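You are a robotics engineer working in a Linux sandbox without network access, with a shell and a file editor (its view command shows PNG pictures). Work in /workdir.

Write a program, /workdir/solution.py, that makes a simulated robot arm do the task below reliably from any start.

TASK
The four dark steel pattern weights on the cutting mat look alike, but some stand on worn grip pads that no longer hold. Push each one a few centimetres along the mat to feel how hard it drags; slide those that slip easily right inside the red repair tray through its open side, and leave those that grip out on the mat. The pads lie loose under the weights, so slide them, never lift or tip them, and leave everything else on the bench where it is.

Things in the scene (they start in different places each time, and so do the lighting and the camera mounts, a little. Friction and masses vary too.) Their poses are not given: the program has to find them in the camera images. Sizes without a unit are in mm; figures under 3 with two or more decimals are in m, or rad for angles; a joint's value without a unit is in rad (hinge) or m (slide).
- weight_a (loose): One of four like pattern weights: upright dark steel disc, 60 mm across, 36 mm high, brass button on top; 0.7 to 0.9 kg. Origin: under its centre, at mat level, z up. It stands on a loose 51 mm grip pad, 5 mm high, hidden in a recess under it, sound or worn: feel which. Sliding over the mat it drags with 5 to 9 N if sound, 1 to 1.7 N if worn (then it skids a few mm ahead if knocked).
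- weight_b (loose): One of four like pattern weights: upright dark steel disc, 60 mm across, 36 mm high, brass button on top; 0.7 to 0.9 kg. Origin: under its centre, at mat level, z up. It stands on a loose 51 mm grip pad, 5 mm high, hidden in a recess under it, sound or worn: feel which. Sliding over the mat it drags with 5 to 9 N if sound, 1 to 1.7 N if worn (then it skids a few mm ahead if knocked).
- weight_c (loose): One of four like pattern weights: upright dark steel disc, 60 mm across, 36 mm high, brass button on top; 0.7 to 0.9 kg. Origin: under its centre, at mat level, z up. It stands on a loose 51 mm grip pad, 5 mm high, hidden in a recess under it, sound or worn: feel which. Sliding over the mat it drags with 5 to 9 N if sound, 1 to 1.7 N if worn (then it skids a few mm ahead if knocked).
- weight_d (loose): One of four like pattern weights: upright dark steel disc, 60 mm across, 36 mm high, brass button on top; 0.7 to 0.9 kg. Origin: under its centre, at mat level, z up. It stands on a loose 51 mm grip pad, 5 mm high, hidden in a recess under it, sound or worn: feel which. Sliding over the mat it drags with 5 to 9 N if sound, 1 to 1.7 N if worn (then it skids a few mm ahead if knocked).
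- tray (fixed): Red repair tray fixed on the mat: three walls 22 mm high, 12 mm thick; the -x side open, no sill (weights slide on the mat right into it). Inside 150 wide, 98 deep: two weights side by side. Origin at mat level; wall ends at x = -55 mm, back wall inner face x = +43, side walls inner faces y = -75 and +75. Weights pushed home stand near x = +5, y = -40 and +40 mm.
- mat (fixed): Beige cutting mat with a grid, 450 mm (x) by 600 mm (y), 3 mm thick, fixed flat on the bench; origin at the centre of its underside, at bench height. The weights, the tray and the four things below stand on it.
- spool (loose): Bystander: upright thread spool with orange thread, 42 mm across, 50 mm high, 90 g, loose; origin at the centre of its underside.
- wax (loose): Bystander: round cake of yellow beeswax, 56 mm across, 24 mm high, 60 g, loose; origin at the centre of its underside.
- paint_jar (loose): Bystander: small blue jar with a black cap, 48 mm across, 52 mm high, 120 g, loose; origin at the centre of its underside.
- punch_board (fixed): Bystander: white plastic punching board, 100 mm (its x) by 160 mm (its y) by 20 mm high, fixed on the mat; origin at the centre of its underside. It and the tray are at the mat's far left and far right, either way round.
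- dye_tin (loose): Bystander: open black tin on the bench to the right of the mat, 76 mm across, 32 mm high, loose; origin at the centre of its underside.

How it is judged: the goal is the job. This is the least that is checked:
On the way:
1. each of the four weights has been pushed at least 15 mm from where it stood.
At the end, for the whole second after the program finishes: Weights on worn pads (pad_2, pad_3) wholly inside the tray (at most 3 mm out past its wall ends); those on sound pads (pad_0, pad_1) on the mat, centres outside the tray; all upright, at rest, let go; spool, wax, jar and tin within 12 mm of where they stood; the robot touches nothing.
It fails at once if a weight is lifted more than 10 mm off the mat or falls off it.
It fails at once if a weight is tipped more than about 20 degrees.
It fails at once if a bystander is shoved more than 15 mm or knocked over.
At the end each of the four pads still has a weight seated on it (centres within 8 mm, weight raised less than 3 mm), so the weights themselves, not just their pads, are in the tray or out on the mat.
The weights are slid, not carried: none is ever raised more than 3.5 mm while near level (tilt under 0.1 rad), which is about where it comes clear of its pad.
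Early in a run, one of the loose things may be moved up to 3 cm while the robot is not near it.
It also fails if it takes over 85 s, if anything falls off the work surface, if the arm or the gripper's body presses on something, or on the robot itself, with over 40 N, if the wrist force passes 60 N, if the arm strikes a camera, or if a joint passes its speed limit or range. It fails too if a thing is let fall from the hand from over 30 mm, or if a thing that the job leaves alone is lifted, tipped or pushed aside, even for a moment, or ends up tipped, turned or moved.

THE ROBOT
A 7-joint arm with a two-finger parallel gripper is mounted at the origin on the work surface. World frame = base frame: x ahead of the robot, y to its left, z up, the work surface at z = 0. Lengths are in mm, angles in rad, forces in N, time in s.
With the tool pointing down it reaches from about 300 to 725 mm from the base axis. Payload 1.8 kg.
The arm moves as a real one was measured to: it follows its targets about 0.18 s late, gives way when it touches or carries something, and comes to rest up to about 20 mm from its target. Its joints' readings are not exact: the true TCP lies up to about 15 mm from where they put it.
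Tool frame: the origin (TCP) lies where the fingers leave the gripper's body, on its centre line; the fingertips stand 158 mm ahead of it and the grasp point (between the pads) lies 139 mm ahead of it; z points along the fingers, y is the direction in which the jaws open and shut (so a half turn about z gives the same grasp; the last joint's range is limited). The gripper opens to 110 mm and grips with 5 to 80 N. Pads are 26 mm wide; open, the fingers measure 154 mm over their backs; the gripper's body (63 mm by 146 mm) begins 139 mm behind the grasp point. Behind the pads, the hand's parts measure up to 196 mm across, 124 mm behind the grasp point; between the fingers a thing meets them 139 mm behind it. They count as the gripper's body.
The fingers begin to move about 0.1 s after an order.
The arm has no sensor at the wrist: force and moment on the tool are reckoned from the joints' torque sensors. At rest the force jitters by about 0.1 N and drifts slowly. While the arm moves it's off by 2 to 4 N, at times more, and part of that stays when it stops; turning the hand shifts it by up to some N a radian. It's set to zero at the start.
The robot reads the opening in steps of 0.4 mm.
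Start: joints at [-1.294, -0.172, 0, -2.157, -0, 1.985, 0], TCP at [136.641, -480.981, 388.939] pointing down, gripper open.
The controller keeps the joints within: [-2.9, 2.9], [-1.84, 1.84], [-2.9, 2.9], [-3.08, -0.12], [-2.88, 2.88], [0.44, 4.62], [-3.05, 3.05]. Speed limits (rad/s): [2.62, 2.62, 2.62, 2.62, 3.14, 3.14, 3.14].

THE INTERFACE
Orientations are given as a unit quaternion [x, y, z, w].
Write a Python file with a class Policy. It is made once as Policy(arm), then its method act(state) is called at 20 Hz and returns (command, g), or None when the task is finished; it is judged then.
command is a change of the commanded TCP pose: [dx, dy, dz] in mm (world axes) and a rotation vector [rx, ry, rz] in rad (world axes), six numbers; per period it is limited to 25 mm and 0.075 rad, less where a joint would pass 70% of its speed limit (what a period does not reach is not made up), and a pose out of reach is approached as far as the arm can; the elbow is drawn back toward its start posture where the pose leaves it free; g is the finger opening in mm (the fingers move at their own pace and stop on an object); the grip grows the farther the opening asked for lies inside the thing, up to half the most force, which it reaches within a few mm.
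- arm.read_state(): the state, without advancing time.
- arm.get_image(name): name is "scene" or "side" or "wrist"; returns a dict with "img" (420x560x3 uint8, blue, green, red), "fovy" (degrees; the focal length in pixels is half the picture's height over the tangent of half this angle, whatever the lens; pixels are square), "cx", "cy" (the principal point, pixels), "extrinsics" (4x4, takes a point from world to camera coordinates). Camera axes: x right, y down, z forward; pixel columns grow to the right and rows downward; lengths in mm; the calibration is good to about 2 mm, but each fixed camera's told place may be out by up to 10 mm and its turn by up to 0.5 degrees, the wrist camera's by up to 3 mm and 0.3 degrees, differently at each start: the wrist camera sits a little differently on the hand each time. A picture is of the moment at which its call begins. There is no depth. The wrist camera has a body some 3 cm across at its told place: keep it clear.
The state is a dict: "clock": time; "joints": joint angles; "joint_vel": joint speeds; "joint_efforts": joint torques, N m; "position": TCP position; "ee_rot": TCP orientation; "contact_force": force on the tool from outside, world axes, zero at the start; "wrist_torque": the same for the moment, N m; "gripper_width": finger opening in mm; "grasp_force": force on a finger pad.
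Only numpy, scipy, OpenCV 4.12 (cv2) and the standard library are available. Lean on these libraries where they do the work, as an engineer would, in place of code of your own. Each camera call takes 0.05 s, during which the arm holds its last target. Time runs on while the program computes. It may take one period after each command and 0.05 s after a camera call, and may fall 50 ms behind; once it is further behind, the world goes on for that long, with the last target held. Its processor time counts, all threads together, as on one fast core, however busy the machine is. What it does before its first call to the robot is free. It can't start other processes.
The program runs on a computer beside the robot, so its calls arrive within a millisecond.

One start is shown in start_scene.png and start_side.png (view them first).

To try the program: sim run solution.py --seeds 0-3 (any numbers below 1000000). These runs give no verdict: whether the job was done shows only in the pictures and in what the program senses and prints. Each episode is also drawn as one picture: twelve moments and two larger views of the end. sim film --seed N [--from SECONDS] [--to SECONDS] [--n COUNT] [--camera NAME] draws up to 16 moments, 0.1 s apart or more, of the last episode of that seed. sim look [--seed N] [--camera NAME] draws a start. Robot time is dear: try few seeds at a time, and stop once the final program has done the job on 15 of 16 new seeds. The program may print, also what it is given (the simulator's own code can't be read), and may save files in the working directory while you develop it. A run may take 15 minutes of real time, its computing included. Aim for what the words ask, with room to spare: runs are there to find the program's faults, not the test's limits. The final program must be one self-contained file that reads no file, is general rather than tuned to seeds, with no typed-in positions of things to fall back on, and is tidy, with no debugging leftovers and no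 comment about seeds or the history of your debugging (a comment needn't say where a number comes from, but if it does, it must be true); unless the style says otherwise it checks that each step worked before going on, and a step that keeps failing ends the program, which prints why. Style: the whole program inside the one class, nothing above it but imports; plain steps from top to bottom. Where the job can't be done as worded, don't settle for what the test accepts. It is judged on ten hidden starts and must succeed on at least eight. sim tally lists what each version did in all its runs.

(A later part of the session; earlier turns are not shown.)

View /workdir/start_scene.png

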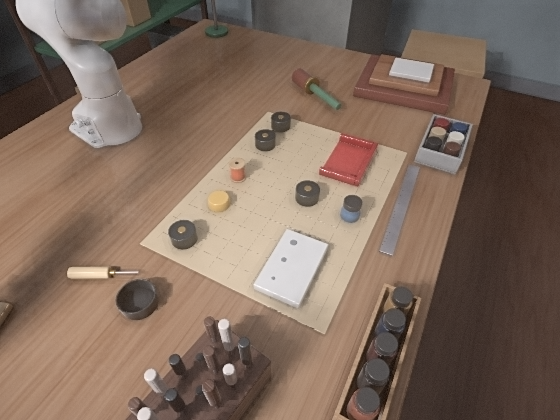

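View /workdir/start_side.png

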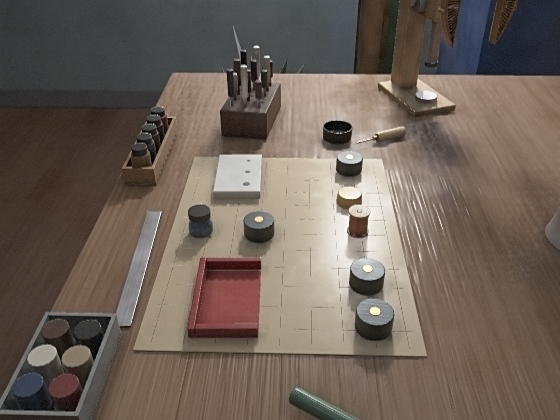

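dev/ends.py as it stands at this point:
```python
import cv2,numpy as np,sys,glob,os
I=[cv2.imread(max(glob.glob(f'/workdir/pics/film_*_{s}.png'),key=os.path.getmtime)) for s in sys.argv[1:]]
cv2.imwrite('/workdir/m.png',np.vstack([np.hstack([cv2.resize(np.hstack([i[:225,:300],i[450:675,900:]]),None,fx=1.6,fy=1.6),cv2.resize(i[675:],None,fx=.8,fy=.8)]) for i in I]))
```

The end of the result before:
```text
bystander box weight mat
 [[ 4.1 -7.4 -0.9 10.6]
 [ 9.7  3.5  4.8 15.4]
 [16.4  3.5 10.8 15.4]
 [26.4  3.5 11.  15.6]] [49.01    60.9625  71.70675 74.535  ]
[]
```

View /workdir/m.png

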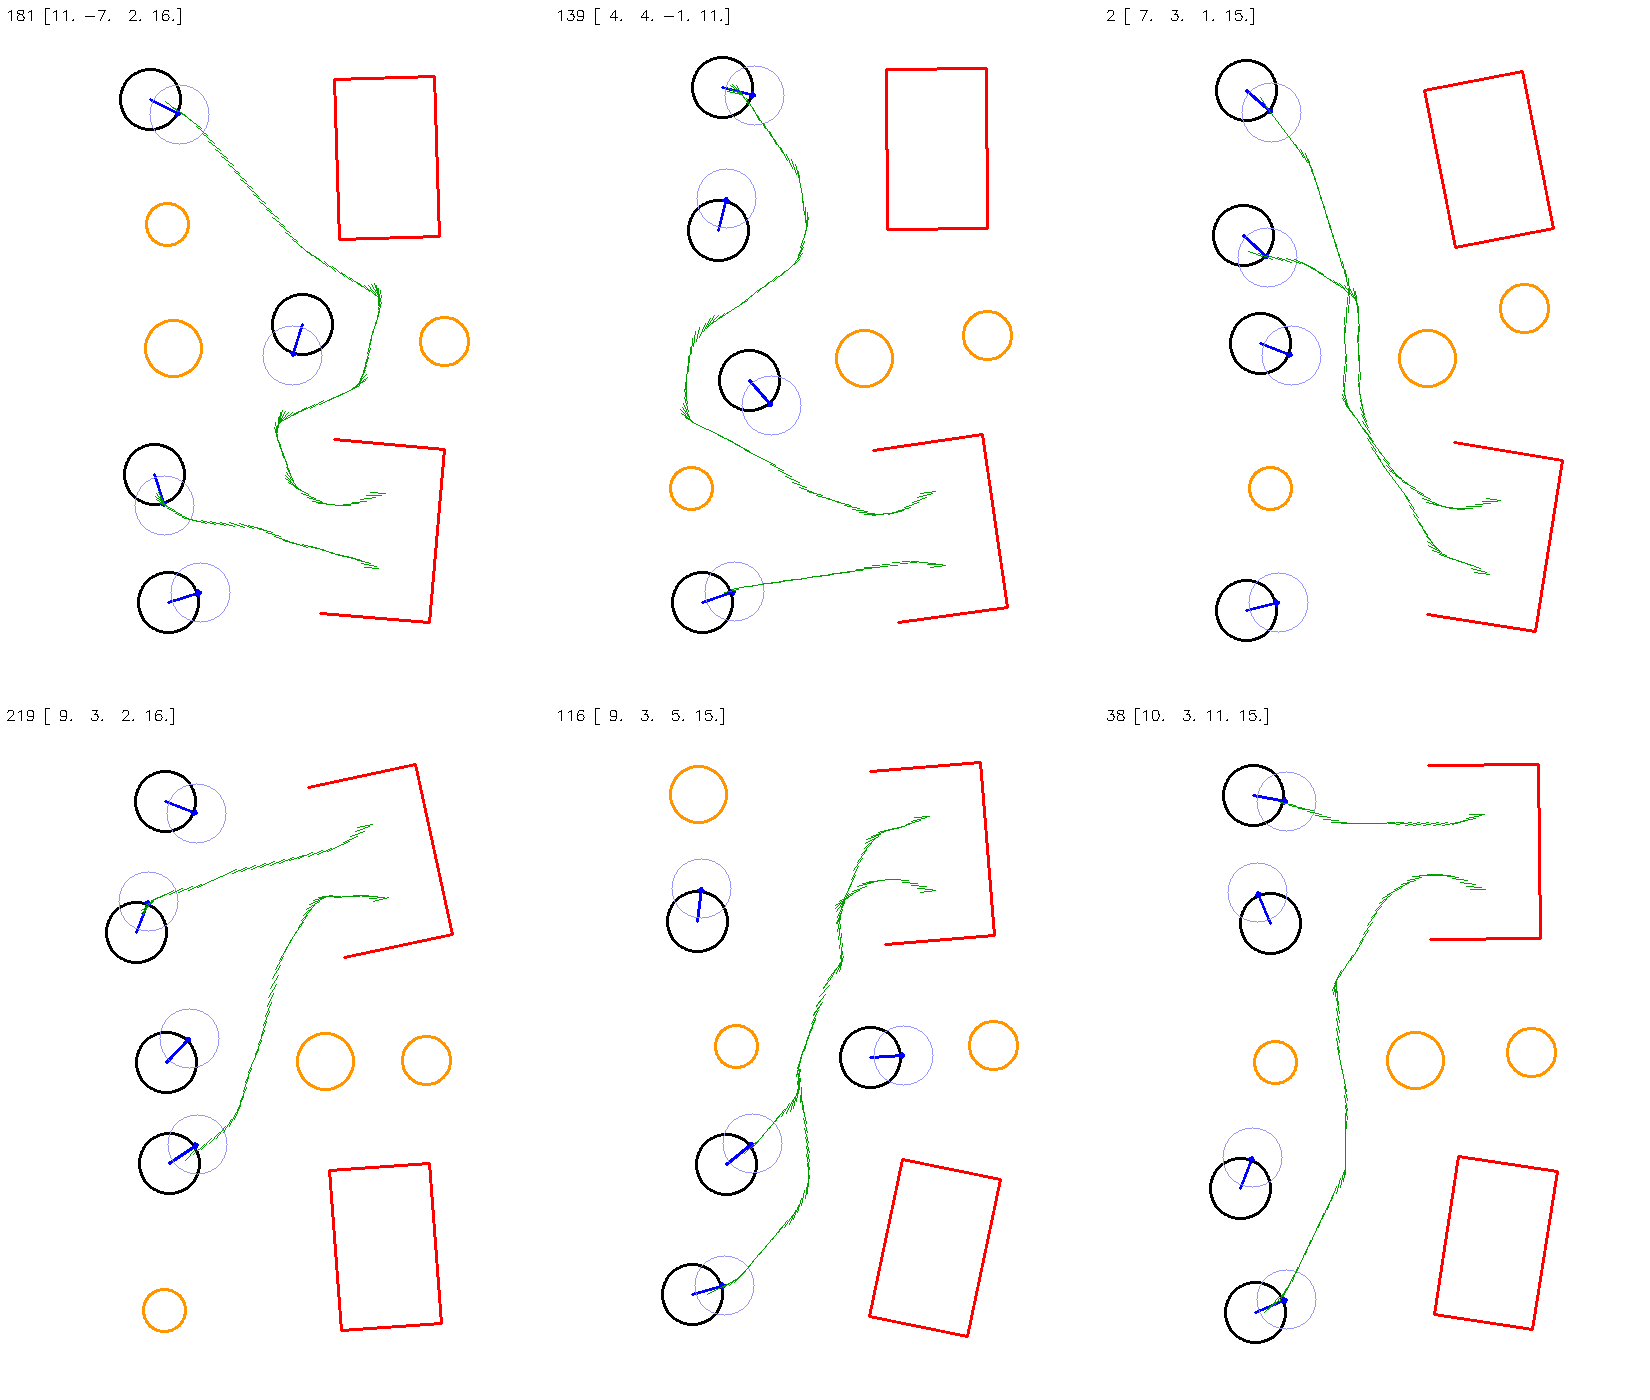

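```bash
cd /workdir; md5sum solution.py; sim run solution.py --seeds 200-203 | grep -v "drawn\|printed"; python3 dev/ends.py 200 201 202 203
```

View /workdir/m.png

```text
649ef7e78eb899cc22c40dc93cd66ecd  solution.py
seed 200: ran (62.56 s, 0.76 s of it while the program computed)
  peaks (forces smoothed over 0.04 s; joint_speed as a share of its limit): {'wrist_N': 11.76, 'joint_speed': 0.56}
    Pushed weight 1 by 32 mm: it drags with 2.3 N.
    Pushed weight 3 by 31 mm: it drags with 5.6 N.
    Pushed weight 4 by 32 mm: it drags with 2.2 N.
    Pushed weight 2 by 30 mm: it drags with 6.5 N.
    Worn weight 4 stands in the tray at x = 3, y = -38 mm.
    Worn weight 1 stands in the tray at x = 4, y = 39 mm.
    Done. Spool, wax and jar stand within 1 mm of where they were first seen.
seed 201: ran (61.68 s, 0.68 s of it while the program computed)
  peaks (forces smoothed over 0.04 s; joint_speed as a share of its limit): {'wrist_N': 12.4, 'joint_speed': 0.57}
    Pushed weight 3 by 31 mm: it drags with 2.4 N.
    Pushed weight 1 by 29 mm: it drags with 6.0 N.
    Pushed weight 2 by 33 mm: it drags with 2.1 N.
    Pushed weight 4 by 30 mm: it drags with 6.8 N.
    Worn weight 2 stands in the tray at x = 5, y = -38 mm.
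    Worn weight 3 stands in the tray at x = 4, y = 38 mm.
    Done. Spool, wax and jar stand within 1 mm of where they were first seen.
seed 202: ran (49.73 s, 0.47 s of it while the program computed)
  peaks (forces smoothed over 0.04 s; joint_speed as a share of its limit): {'wrist_N': 11.66, 'joint_speed': 0.55}
    Pushed weight 1 by 29 mm: it drags with 6.3 N.
    Pushed weight 4 by 31 mm: it drags with 5.9 N.
    Pushed weight 2 by 29 mm: it drags with 3.0 N.
    Pushed weight 3 by 32 mm: it drags with 2.4 N.
    Worn weight 3 stands in the tray at x = 5, y = -38 mm.
    Worn weight 2 stands in the tray at x = 5, y = 38 mm.
    Done. Spool, wax and jar stand within 1 mm of where they were first seen.
seed 203: ran (52.37 s, 0.62 s of it while the program computed)
  peaks (forces smoothed over 0.04 s; joint_speed as a share of its limit): {'wrist_N': 11.72, 'joint_speed': 0.56}
    Pushed weight 3 by 32 mm: it drags with 6.2 N.
    Pushed weight 4 by 31 mm: it drags with 4.7 N.
    Pushed weight 1 by 31 mm: it drags with 2.2 N.
    Pushed weight 2 by 31 mm: it drags with 1.9 N.
    Worn weight 2 stands in the tray at x = 6, y = 37 mm.
    Worn weight 1 stands in the tray at x = 4, y = -40 mm.
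    Done. Spool, wax and jar stand within 1 mm of where they were first seen.
4 run
```

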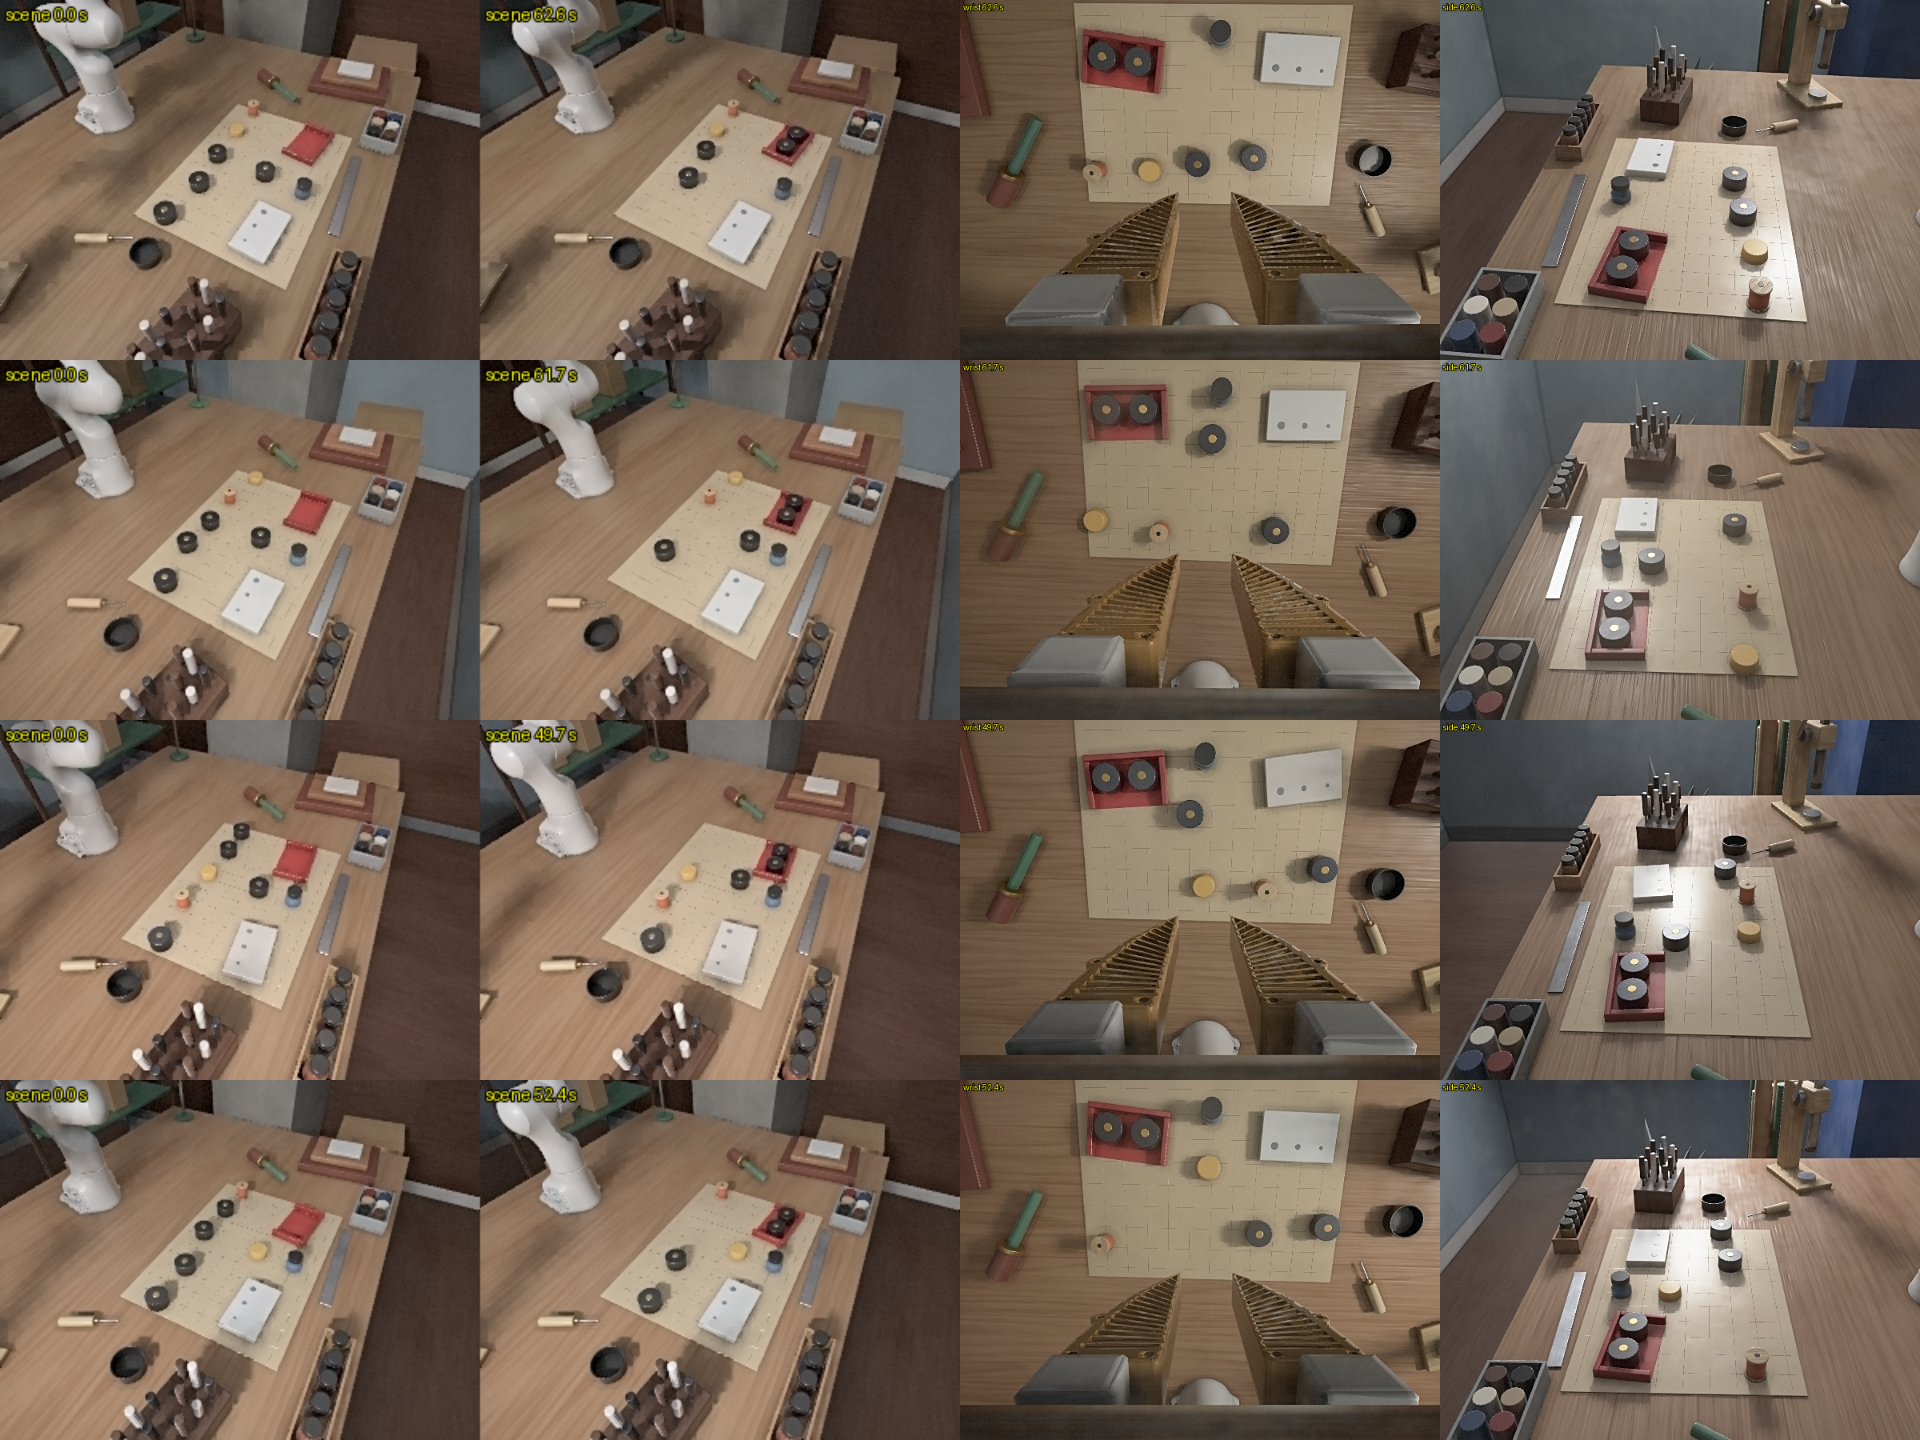

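```bash
cd /workdir; sim run solution.py --seeds 204-207 | grep -v "drawn\|printed"; python3 dev/ends.py 204 205 206 207
```

View /workdir/m.png

```text
seed 204: ran (56.58 s, 0.83 s of it while the program computed)
  peaks (forces smoothed over 0.04 s; joint_speed as a share of its limit): {'wrist_N': 12.5, 'joint_speed': 0.58}
    Pushed weight 2 by 32 mm: it drags with 7.0 N.
    Pushed weight 1 by 31 mm: it drags with 3.5 N.
    Pushed weight 3 by 31 mm: it drags with 6.8 N.
    Pushed weight 4 by 31 mm: it drags with 3.8 N.
    Worn weight 1 stands in the tray at x = 4, y = 38 mm.
    Worn weight 4 stands in the tray at x = 4, y = -38 mm.
    Done. Spool, wax and jar stand within 1 mm of where they were first seen.
seed 205: ran (48.95 s, 0.7 s of it while the program computed)
  peaks (forces smoothed over 0.04 s; joint_speed as a share of its limit): {'wrist_N': 11.74, 'joint_speed': 0.57}
    Pushed weight 2 by 34 mm: it drags with 6.6 N.
    Pushed weight 3 by 30 mm: it drags with 6.9 N.
    Pushed weight 1 by 32 mm: it drags with 3.4 N.
    Pushed weight 4 by 31 mm: it drags with 3.2 N.
    Worn weight 4 stands in the tray at x = 6, y = -38 mm.
    Worn weight 1 stands in the tray at x = 4, y = 39 mm.
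    Done. Spool, wax and jar stand within 1 mm of where they were first seen.
seed 206: ran (62.22 s, 0.82 s of it while the program computed)
  peaks (forces smoothed over 0.04 s; joint_speed as a share of its limit): {'wrist_N': 11.33, 'joint_speed': 0.55}
    Pushed weight 1 by 33 mm: it drags with 2.8 N.
    Pushed weight 2 by 32 mm: it drags with 1.5 N.
    Pushed weight 3 by 30 mm: it drags with 6.5 N.
    Pushed weight 4 by 31 mm: it drags with 7.2 N.
    Worn weight 2 stands in the tray at x = 5, y = -38 mm.
    Worn weight 1 stands in the tray at x = 5, y = 38 mm.
    Done. Spool, wax and jar stand within 1 mm of where they were first seen.
seed 207: ran (50.95 s, 0.85 s of it while the program computed)
  peaks (forces smoothed over 0.04 s; joint_speed as a share of its limit): {'wrist_N': 10.43, 'joint_speed': 0.51}
    Pushed weight 2 by 34 mm: it drags with 4.5 N.
    Pushed weight 1 by 32 mm: it drags with 6.3 N.
    Pushed weight 4 by 31 mm: it drags with 3.2 N.
    Pushed weight 3 by 30 mm: it drags with 2.5 N.
    Worn weight 3 stands in the tray at x = 7, y = -37 mm.
    Worn weight 4 stands in the tray at x = 0, y = 39 mm.
    Done. Spool, wax and jar stand within 0 mm of where they were first seen.
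4 run
```

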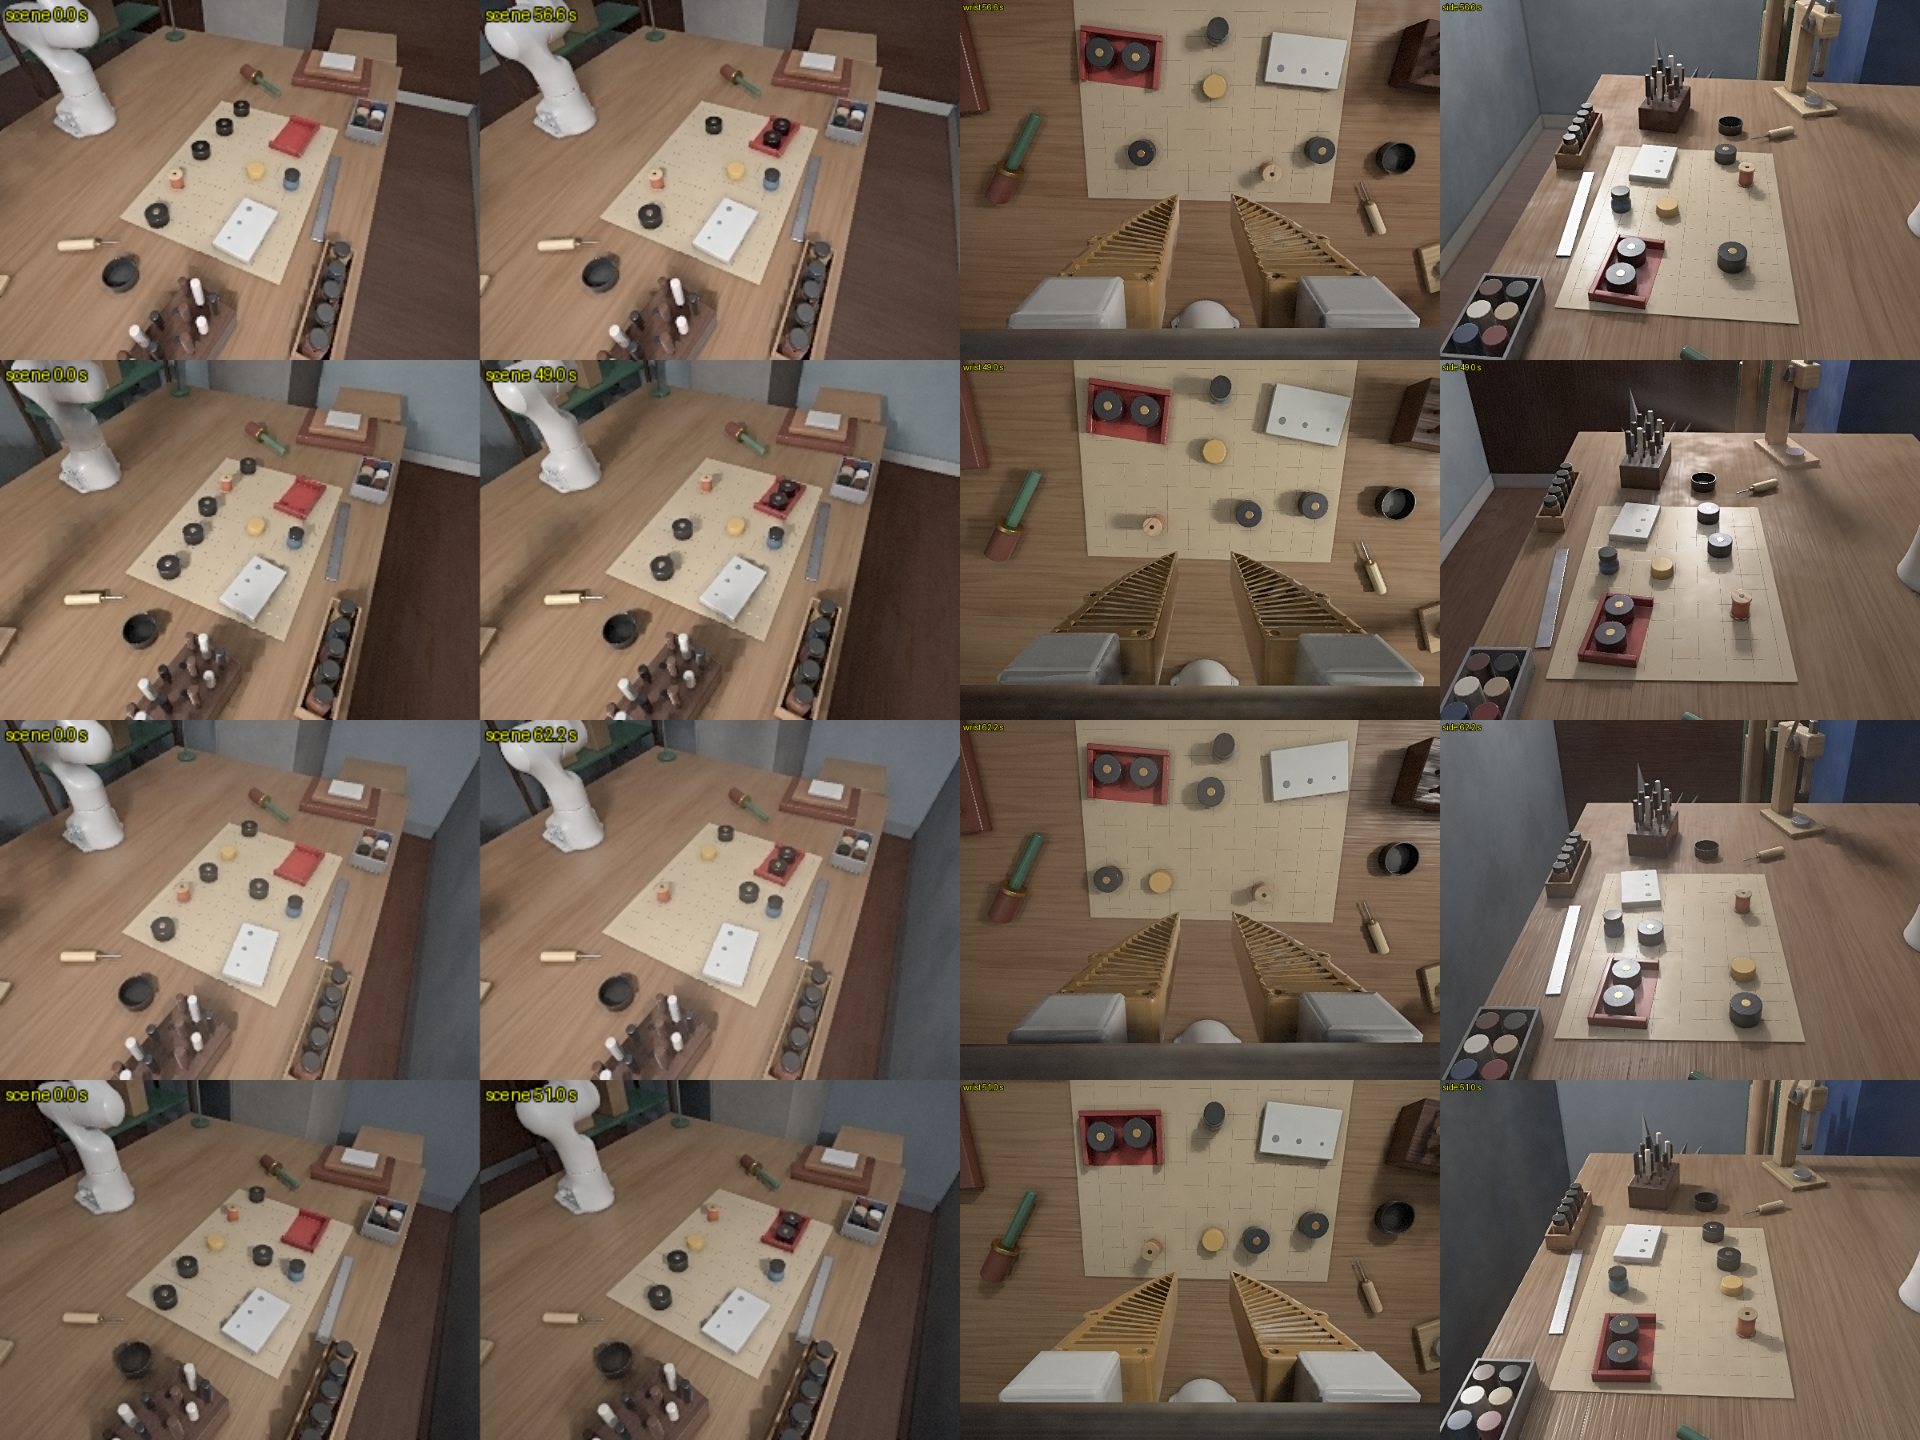

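```bash
cd /workdir; sim run solution.py --seeds 208-211 | grep -v "drawn\|printed"; python3 dev/ends.py 208 209 210 211
```

View /workdir/m.png

```text
seed 208: ran (57.93 s, 0.88 s of it while the program computed)
  peaks (forces smoothed over 0.04 s; joint_speed as a share of its limit): {'wrist_N': 12.38, 'joint_speed': 0.57}
    Pushed weight 1 by 32 mm: it drags with 2.2 N.
    Pushed weight 4 by 31 mm: it drags with 2.1 N.
    Pushed weight 2 by 29 mm: it drags with 6.5 N.
    Pushed weight 3 by 30 mm: it drags with 6.3 N.
    Worn weight 4 stands in the tray at x = 5, y = 38 mm.
    Worn weight 1 stands in the tray at x = 6, y = -40 mm.
    Done. Spool, wax and jar stand within 2 mm of where they were first seen.
seed 209: ran (58.93 s, 0.83 s of it while the program computed)
  peaks (forces smoothed over 0.04 s; joint_speed as a share of its limit): {'wrist_N': 13.43, 'joint_speed': 0.58}
    Pushed weight 3 by 32 mm: it drags with 2.6 N.
    Pushed weight 1 by 30 mm: it drags with 2.5 N.
    Pushed weight 2 by 31 mm: it drags with 6.4 N.
    Pushed weight 4 by 31 mm: it drags with 8.1 N.
    Worn weight 1 stands in the tray at x = 6, y = -38 mm.
    Worn weight 3 stands in the tray at x = 4, y = 39 mm.
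    Done. Spool, wax and jar stand within 2 mm of where they were first seen.
seed 210: ran (63.3 s, 0.45 s of it while the program computed)
  peaks (forces smoothed over 0.04 s; joint_speed as a share of its limit): {'wrist_N': 14.11, 'joint_speed': 0.55}
    Pushed weight 3 by 30 mm: it drags with 2.7 N.
    Pushed weight 1 by 31 mm: it drags with 2.9 N.
    Pushed weight 2 by 30 mm: it drags with 7.4 N.
    Pushed weight 4 by 31 mm: it drags with 7.7 N.
    Worn weight 3 stands in the tray at x = 3, y = -39 mm.
    Worn weight 1 stands in the tray at x = 5, y = 38 mm.
    Done. Spool, wax and jar stand within 2 mm of where they were first seen.
seed 211: ran (51.23 s, 0.68 s of it while the program computed)
  peaks (forces smoothed over 0.04 s; joint_speed as a share of its limit): {'wrist_N': 11.5, 'joint_speed': 0.57}
    Pushed weight 2 by 33 mm: it drags with 6.7 N.
    Pushed weight 4 by 31 mm: it drags with 2.7 N.
    Pushed weight 3 by 29 mm: it drags with 7.7 N.
    Pushed weight 1 by 31 mm: it drags with 3.9 N.
    Worn weight 4 stands in the tray at x = 3, y = 40 mm.
    Worn weight 1 stands in the tray at x = 5, y = -38 mm.
    Done. Spool, wax and jar stand within 1 mm of where they were first seen.
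4 run
```

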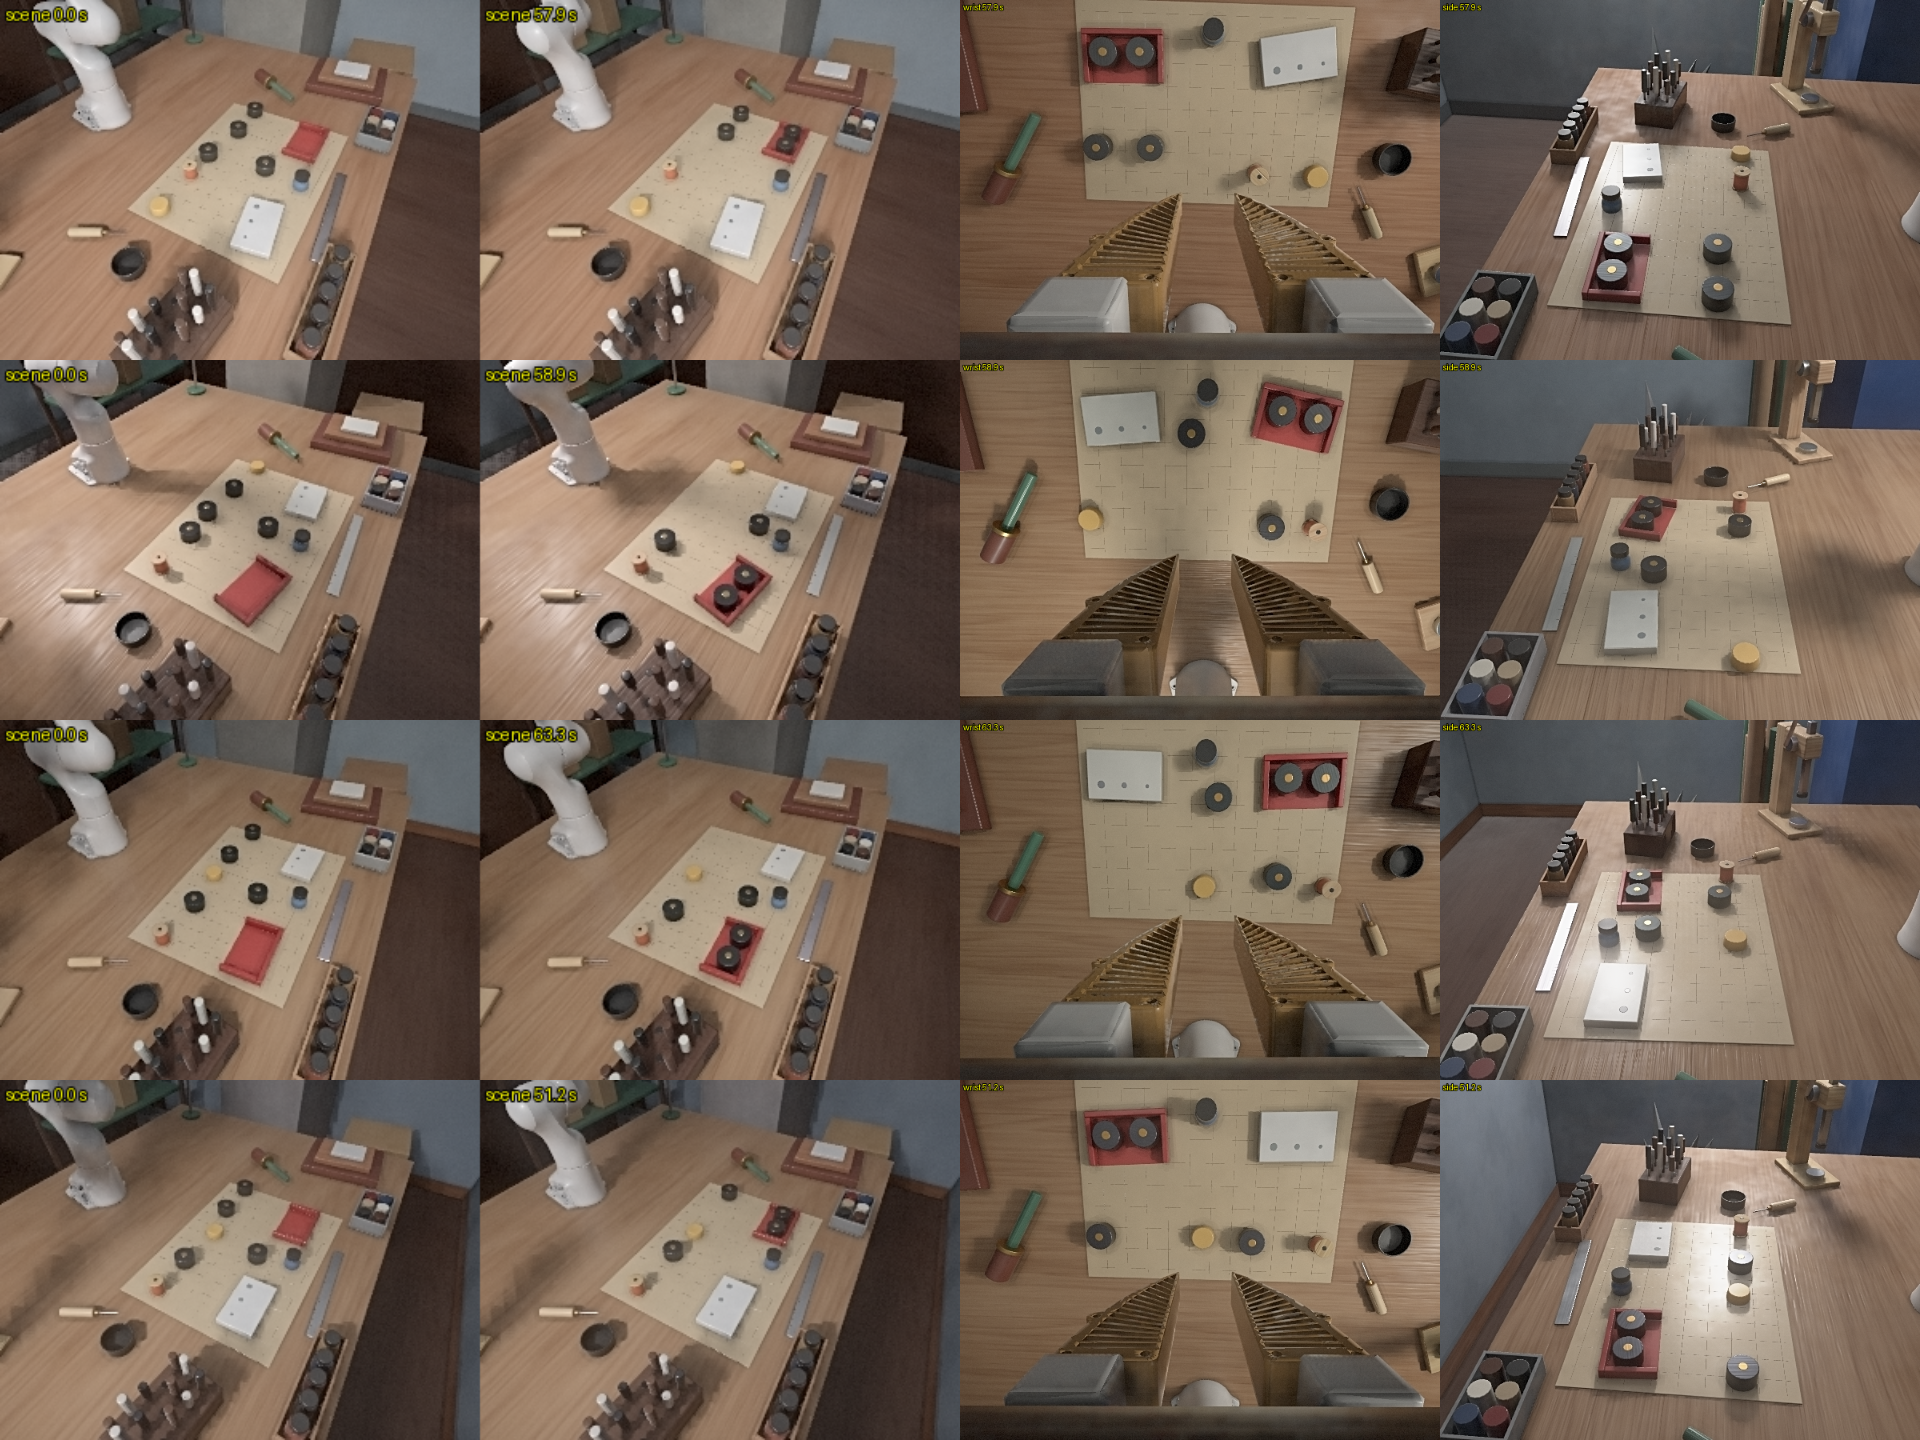

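```bash
cd /workdir; sim run solution.py --seeds 212-215 | grep -v "drawn\|printed"; python3 dev/ends.py 212 213 214 215; md5sum solution.py; sim tally | tail -30
```

View /workdir/m.png

```text
seed 212: ran (61.28 s, 0.78 s of it while the program computed)
  peaks (forces smoothed over 0.04 s; joint_speed as a share of its limit): {'wrist_N': 15.95, 'joint_speed': 0.57}
    Pushed weight 3 by 28 mm: it drags with 2.4 N.
    Pushed weight 4 by 30 mm: it drags with 6.5 N.
    Pushed weight 1 by 30 mm: it drags with 9.0 N.
    Pushed weight 2 by 32 mm: it drags with 3.4 N.
    Worn weight 3 stands in the tray at x = 4, y = 41 mm.
    Worn weight 2 stands in the tray at x = 6, y = -38 mm.
    Done. Spool, wax and jar stand within 1 mm of where they were first seen.
seed 213: ran (53.34 s, 0.89 s of it while the program computed)
  peaks (forces smoothed over 0.04 s; joint_speed as a share of its limit): {'wrist_N': 11.57, 'joint_speed': 0.55}
    Pushed weight 2 by 31 mm: it drags with 4.1 N.
    Pushed weight 3 by 32 mm: it drags with 2.4 N.
    Pushed weight 1 by 31 mm: it drags with 2.2 N.
    Pushed weight 4 by 30 mm: it drags with 6.9 N.
    Worn weight 1 stands in the tray at x = 5, y = 39 mm.
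    Worn weight 3 stands in the tray at x = 3, y = -40 mm.
    Done. Spool, wax and jar stand within 1 mm of where they were first seen.
seed 214: ran (58.98 s, 0.88 s of it while the program computed)
  peaks (forces smoothed over 0.04 s; joint_speed as a share of its limit): {'wrist_N': 12.16, 'joint_speed': 0.57}
    Pushed weight 2 by 34 mm: it drags with 2.8 N.
    Pushed weight 1 by 29 mm: it drags with 6.4 N.
    Pushed weight 4 by 32 mm: it drags with 6.4 N.
    Pushed weight 3 by 29 mm: it drags with 2.6 N.
    Worn weight 3 stands in the tray at x = 6, y = 37 mm.
    Worn weight 2 stands in the tray at x = 6, y = -40 mm.
    Done. Spool, wax and jar stand within 1 mm of where they were first seen.
seed 215: ran (51.82 s, 0.82 s of it while the program computed)
  peaks (forces smoothed over 0.04 s; joint_speed as a share of its limit): {'wrist_N': 11.86, 'joint_speed': 0.57}
    Pushed weight 1 by 31 mm: it drags with 6.9 N.
    Pushed weight 2 by 32 mm: it drags with 2.9 N.
    Pushed weight 3 by 31 mm: it drags with 2.9 N.
    Pushed weight 4 by 30 mm: it drags with 8.2 N.
    Worn weight 2 stands in the tray at x = 6, y = -39 mm.
    Worn weight 3 stands in the tray at x = 5, y = 37 mm.
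    Done. Spool, wax and jar stand within 2 mm of where they were first seen.
4 run
649ef7e78eb899cc22c40dc93cd66ecd  solution.py
version 1, dev/ex1.py: 1 runs, on seeds 1; peak wrist force 1 N, highest fall 0 mm, largest shift of a thing to be left alone 0 mm
version 2, dev/ex2.py: 6 runs, on seeds 0,2-6; peak wrist force 2 N, highest fall 0 mm, largest shift of a thing to be left alone 0 mm
version 3, dev/logged.py: 1 runs, on seeds 1; peak wrist force 2 N, highest fall 0 mm, largest shift of a thing to be left alone 0 mm
version 4, dev/logged.py: 1 runs, on seeds 1; peak wrist force 14 N, highest fall 0 mm, largest shift of a thing to be left alone 0 mm
version 5, dev/ex3.py: 1 runs, on seeds 1; peak wrist force 4 N, highest fall 0 mm, largest shift of a thing to be left alone 0 mm
version 6, dev/ex4.py: 1 runs, on seeds 1; peak wrist force 4 N, highest fall 0 mm, largest shift of a thing to be left alone 0 mm
version 7, dev/logged.py: 3 runs, on seeds 0,2-3; peak wrist force 12 N, highest fall 0 mm, largest shift of a thing to be left alone 0 mm
version 8, dev/ex5.py: 1 runs, on seeds 0; peak wrist force 3 N, highest fall 0 mm, largest shift of a thing to be left alone 0 mm
version 9, dev/logged.py: 4 runs, on seeds 10-13; peak wrist force 13 N, highest fall 0 mm, largest shift of a thing to be left alone 0 mm
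version 10, dev/ex6.py: 2 runs, on seeds 11,13; peak wrist force 14 N, highest fall 0 mm, largest shift of a thing to be left alone 0 mm
version 11, solution.py: 4 runs, on seeds 100-103; peak wrist force 13 N, highest fall 0 mm, largest shift of a thing to be left alone 0 mm
version 12, solution.py as it stands: 16 runs, on seeds 200-215; peak wrist force 16 N, highest fall 0 mm, largest shift of a thing to be left alone 0 mm
```

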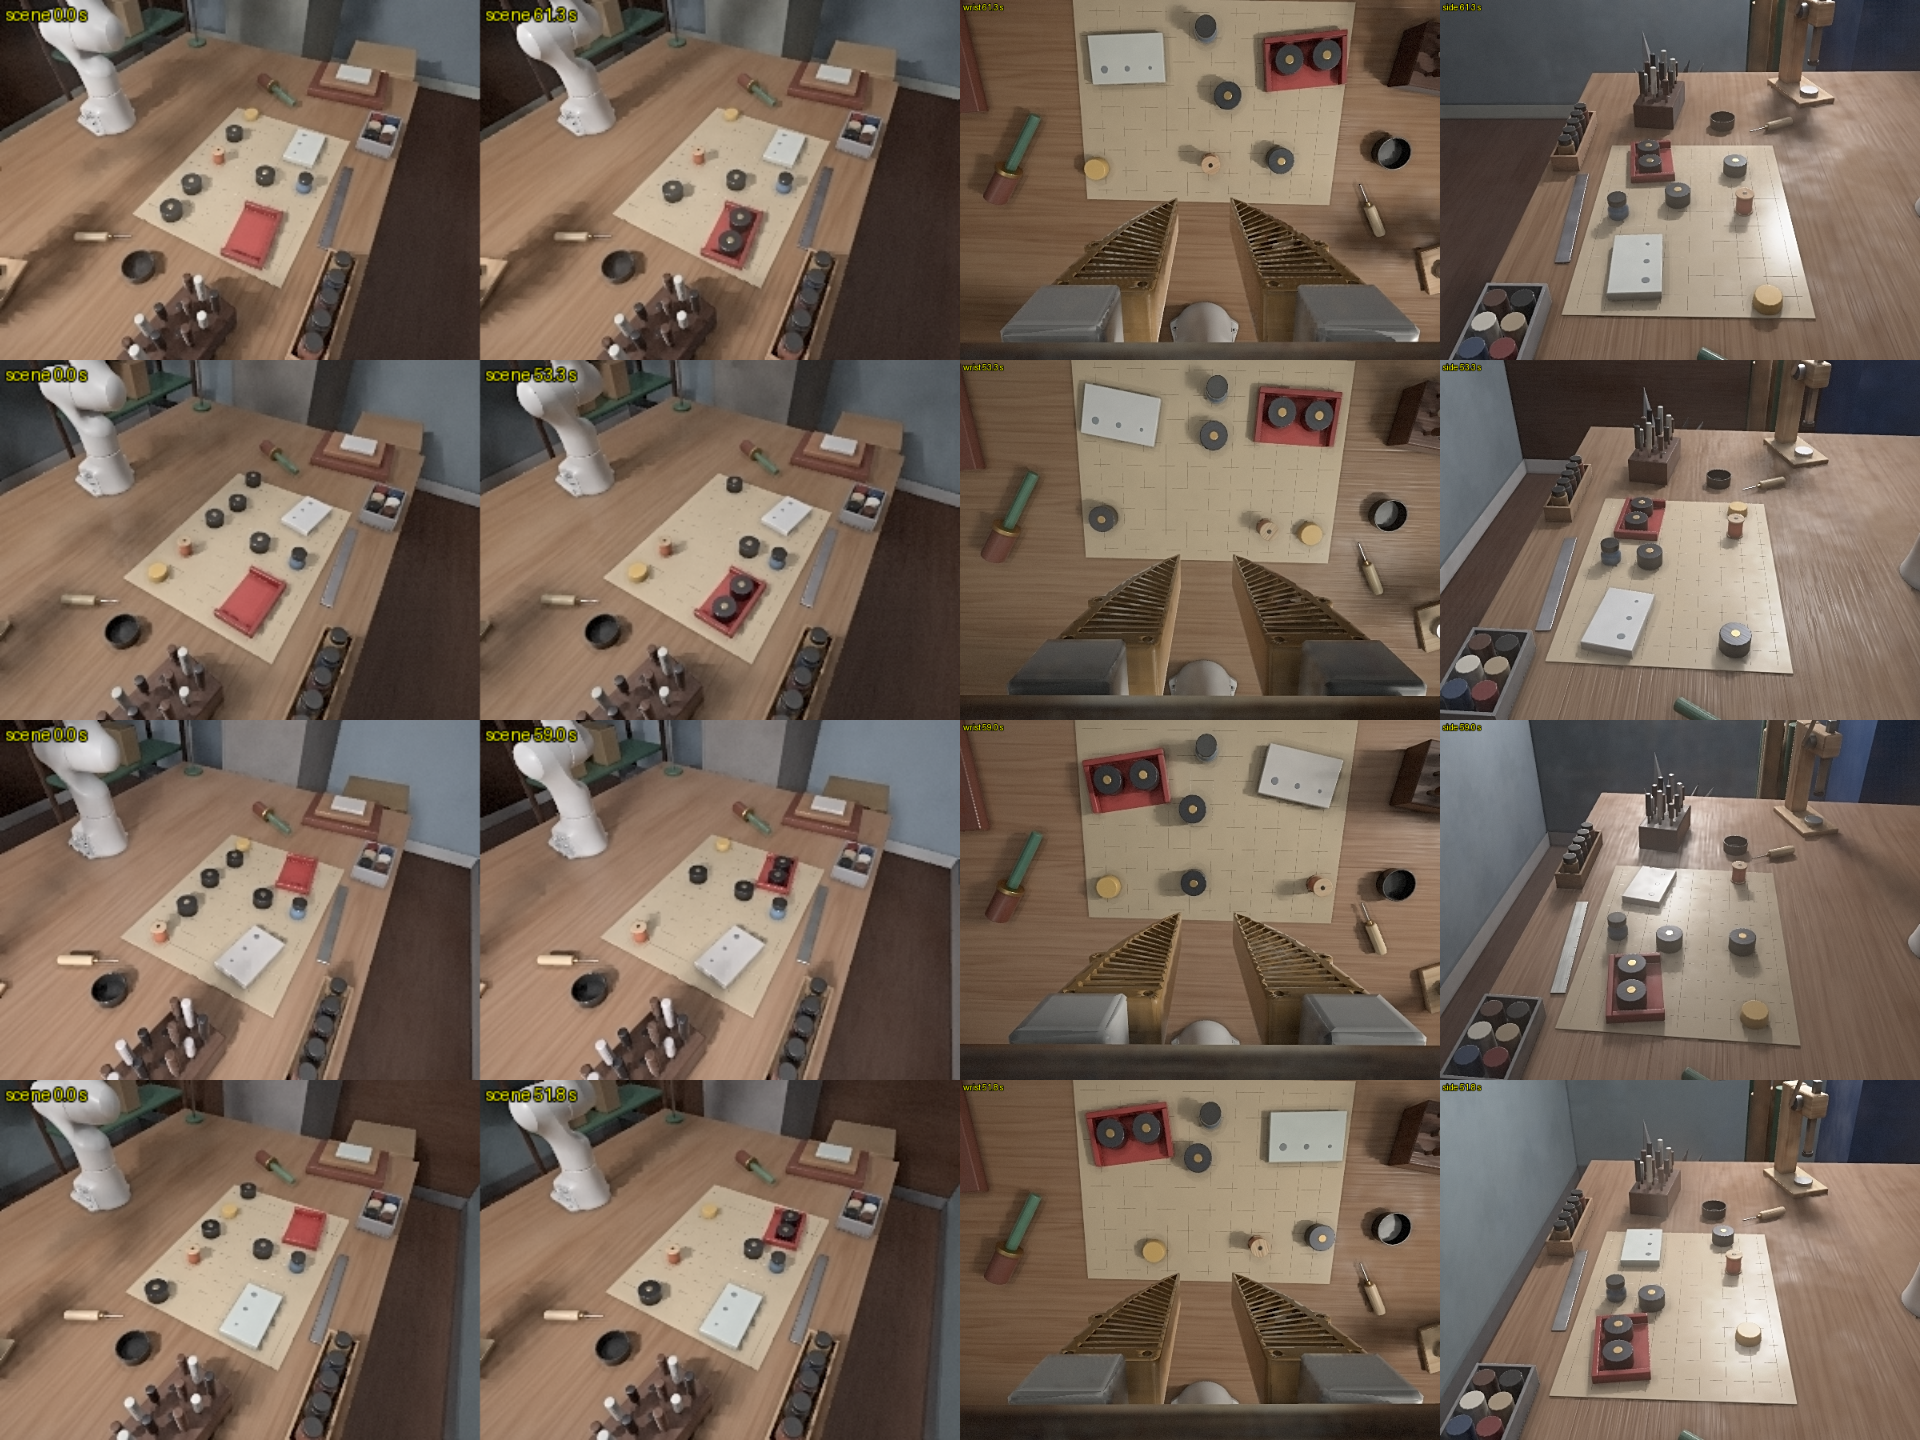

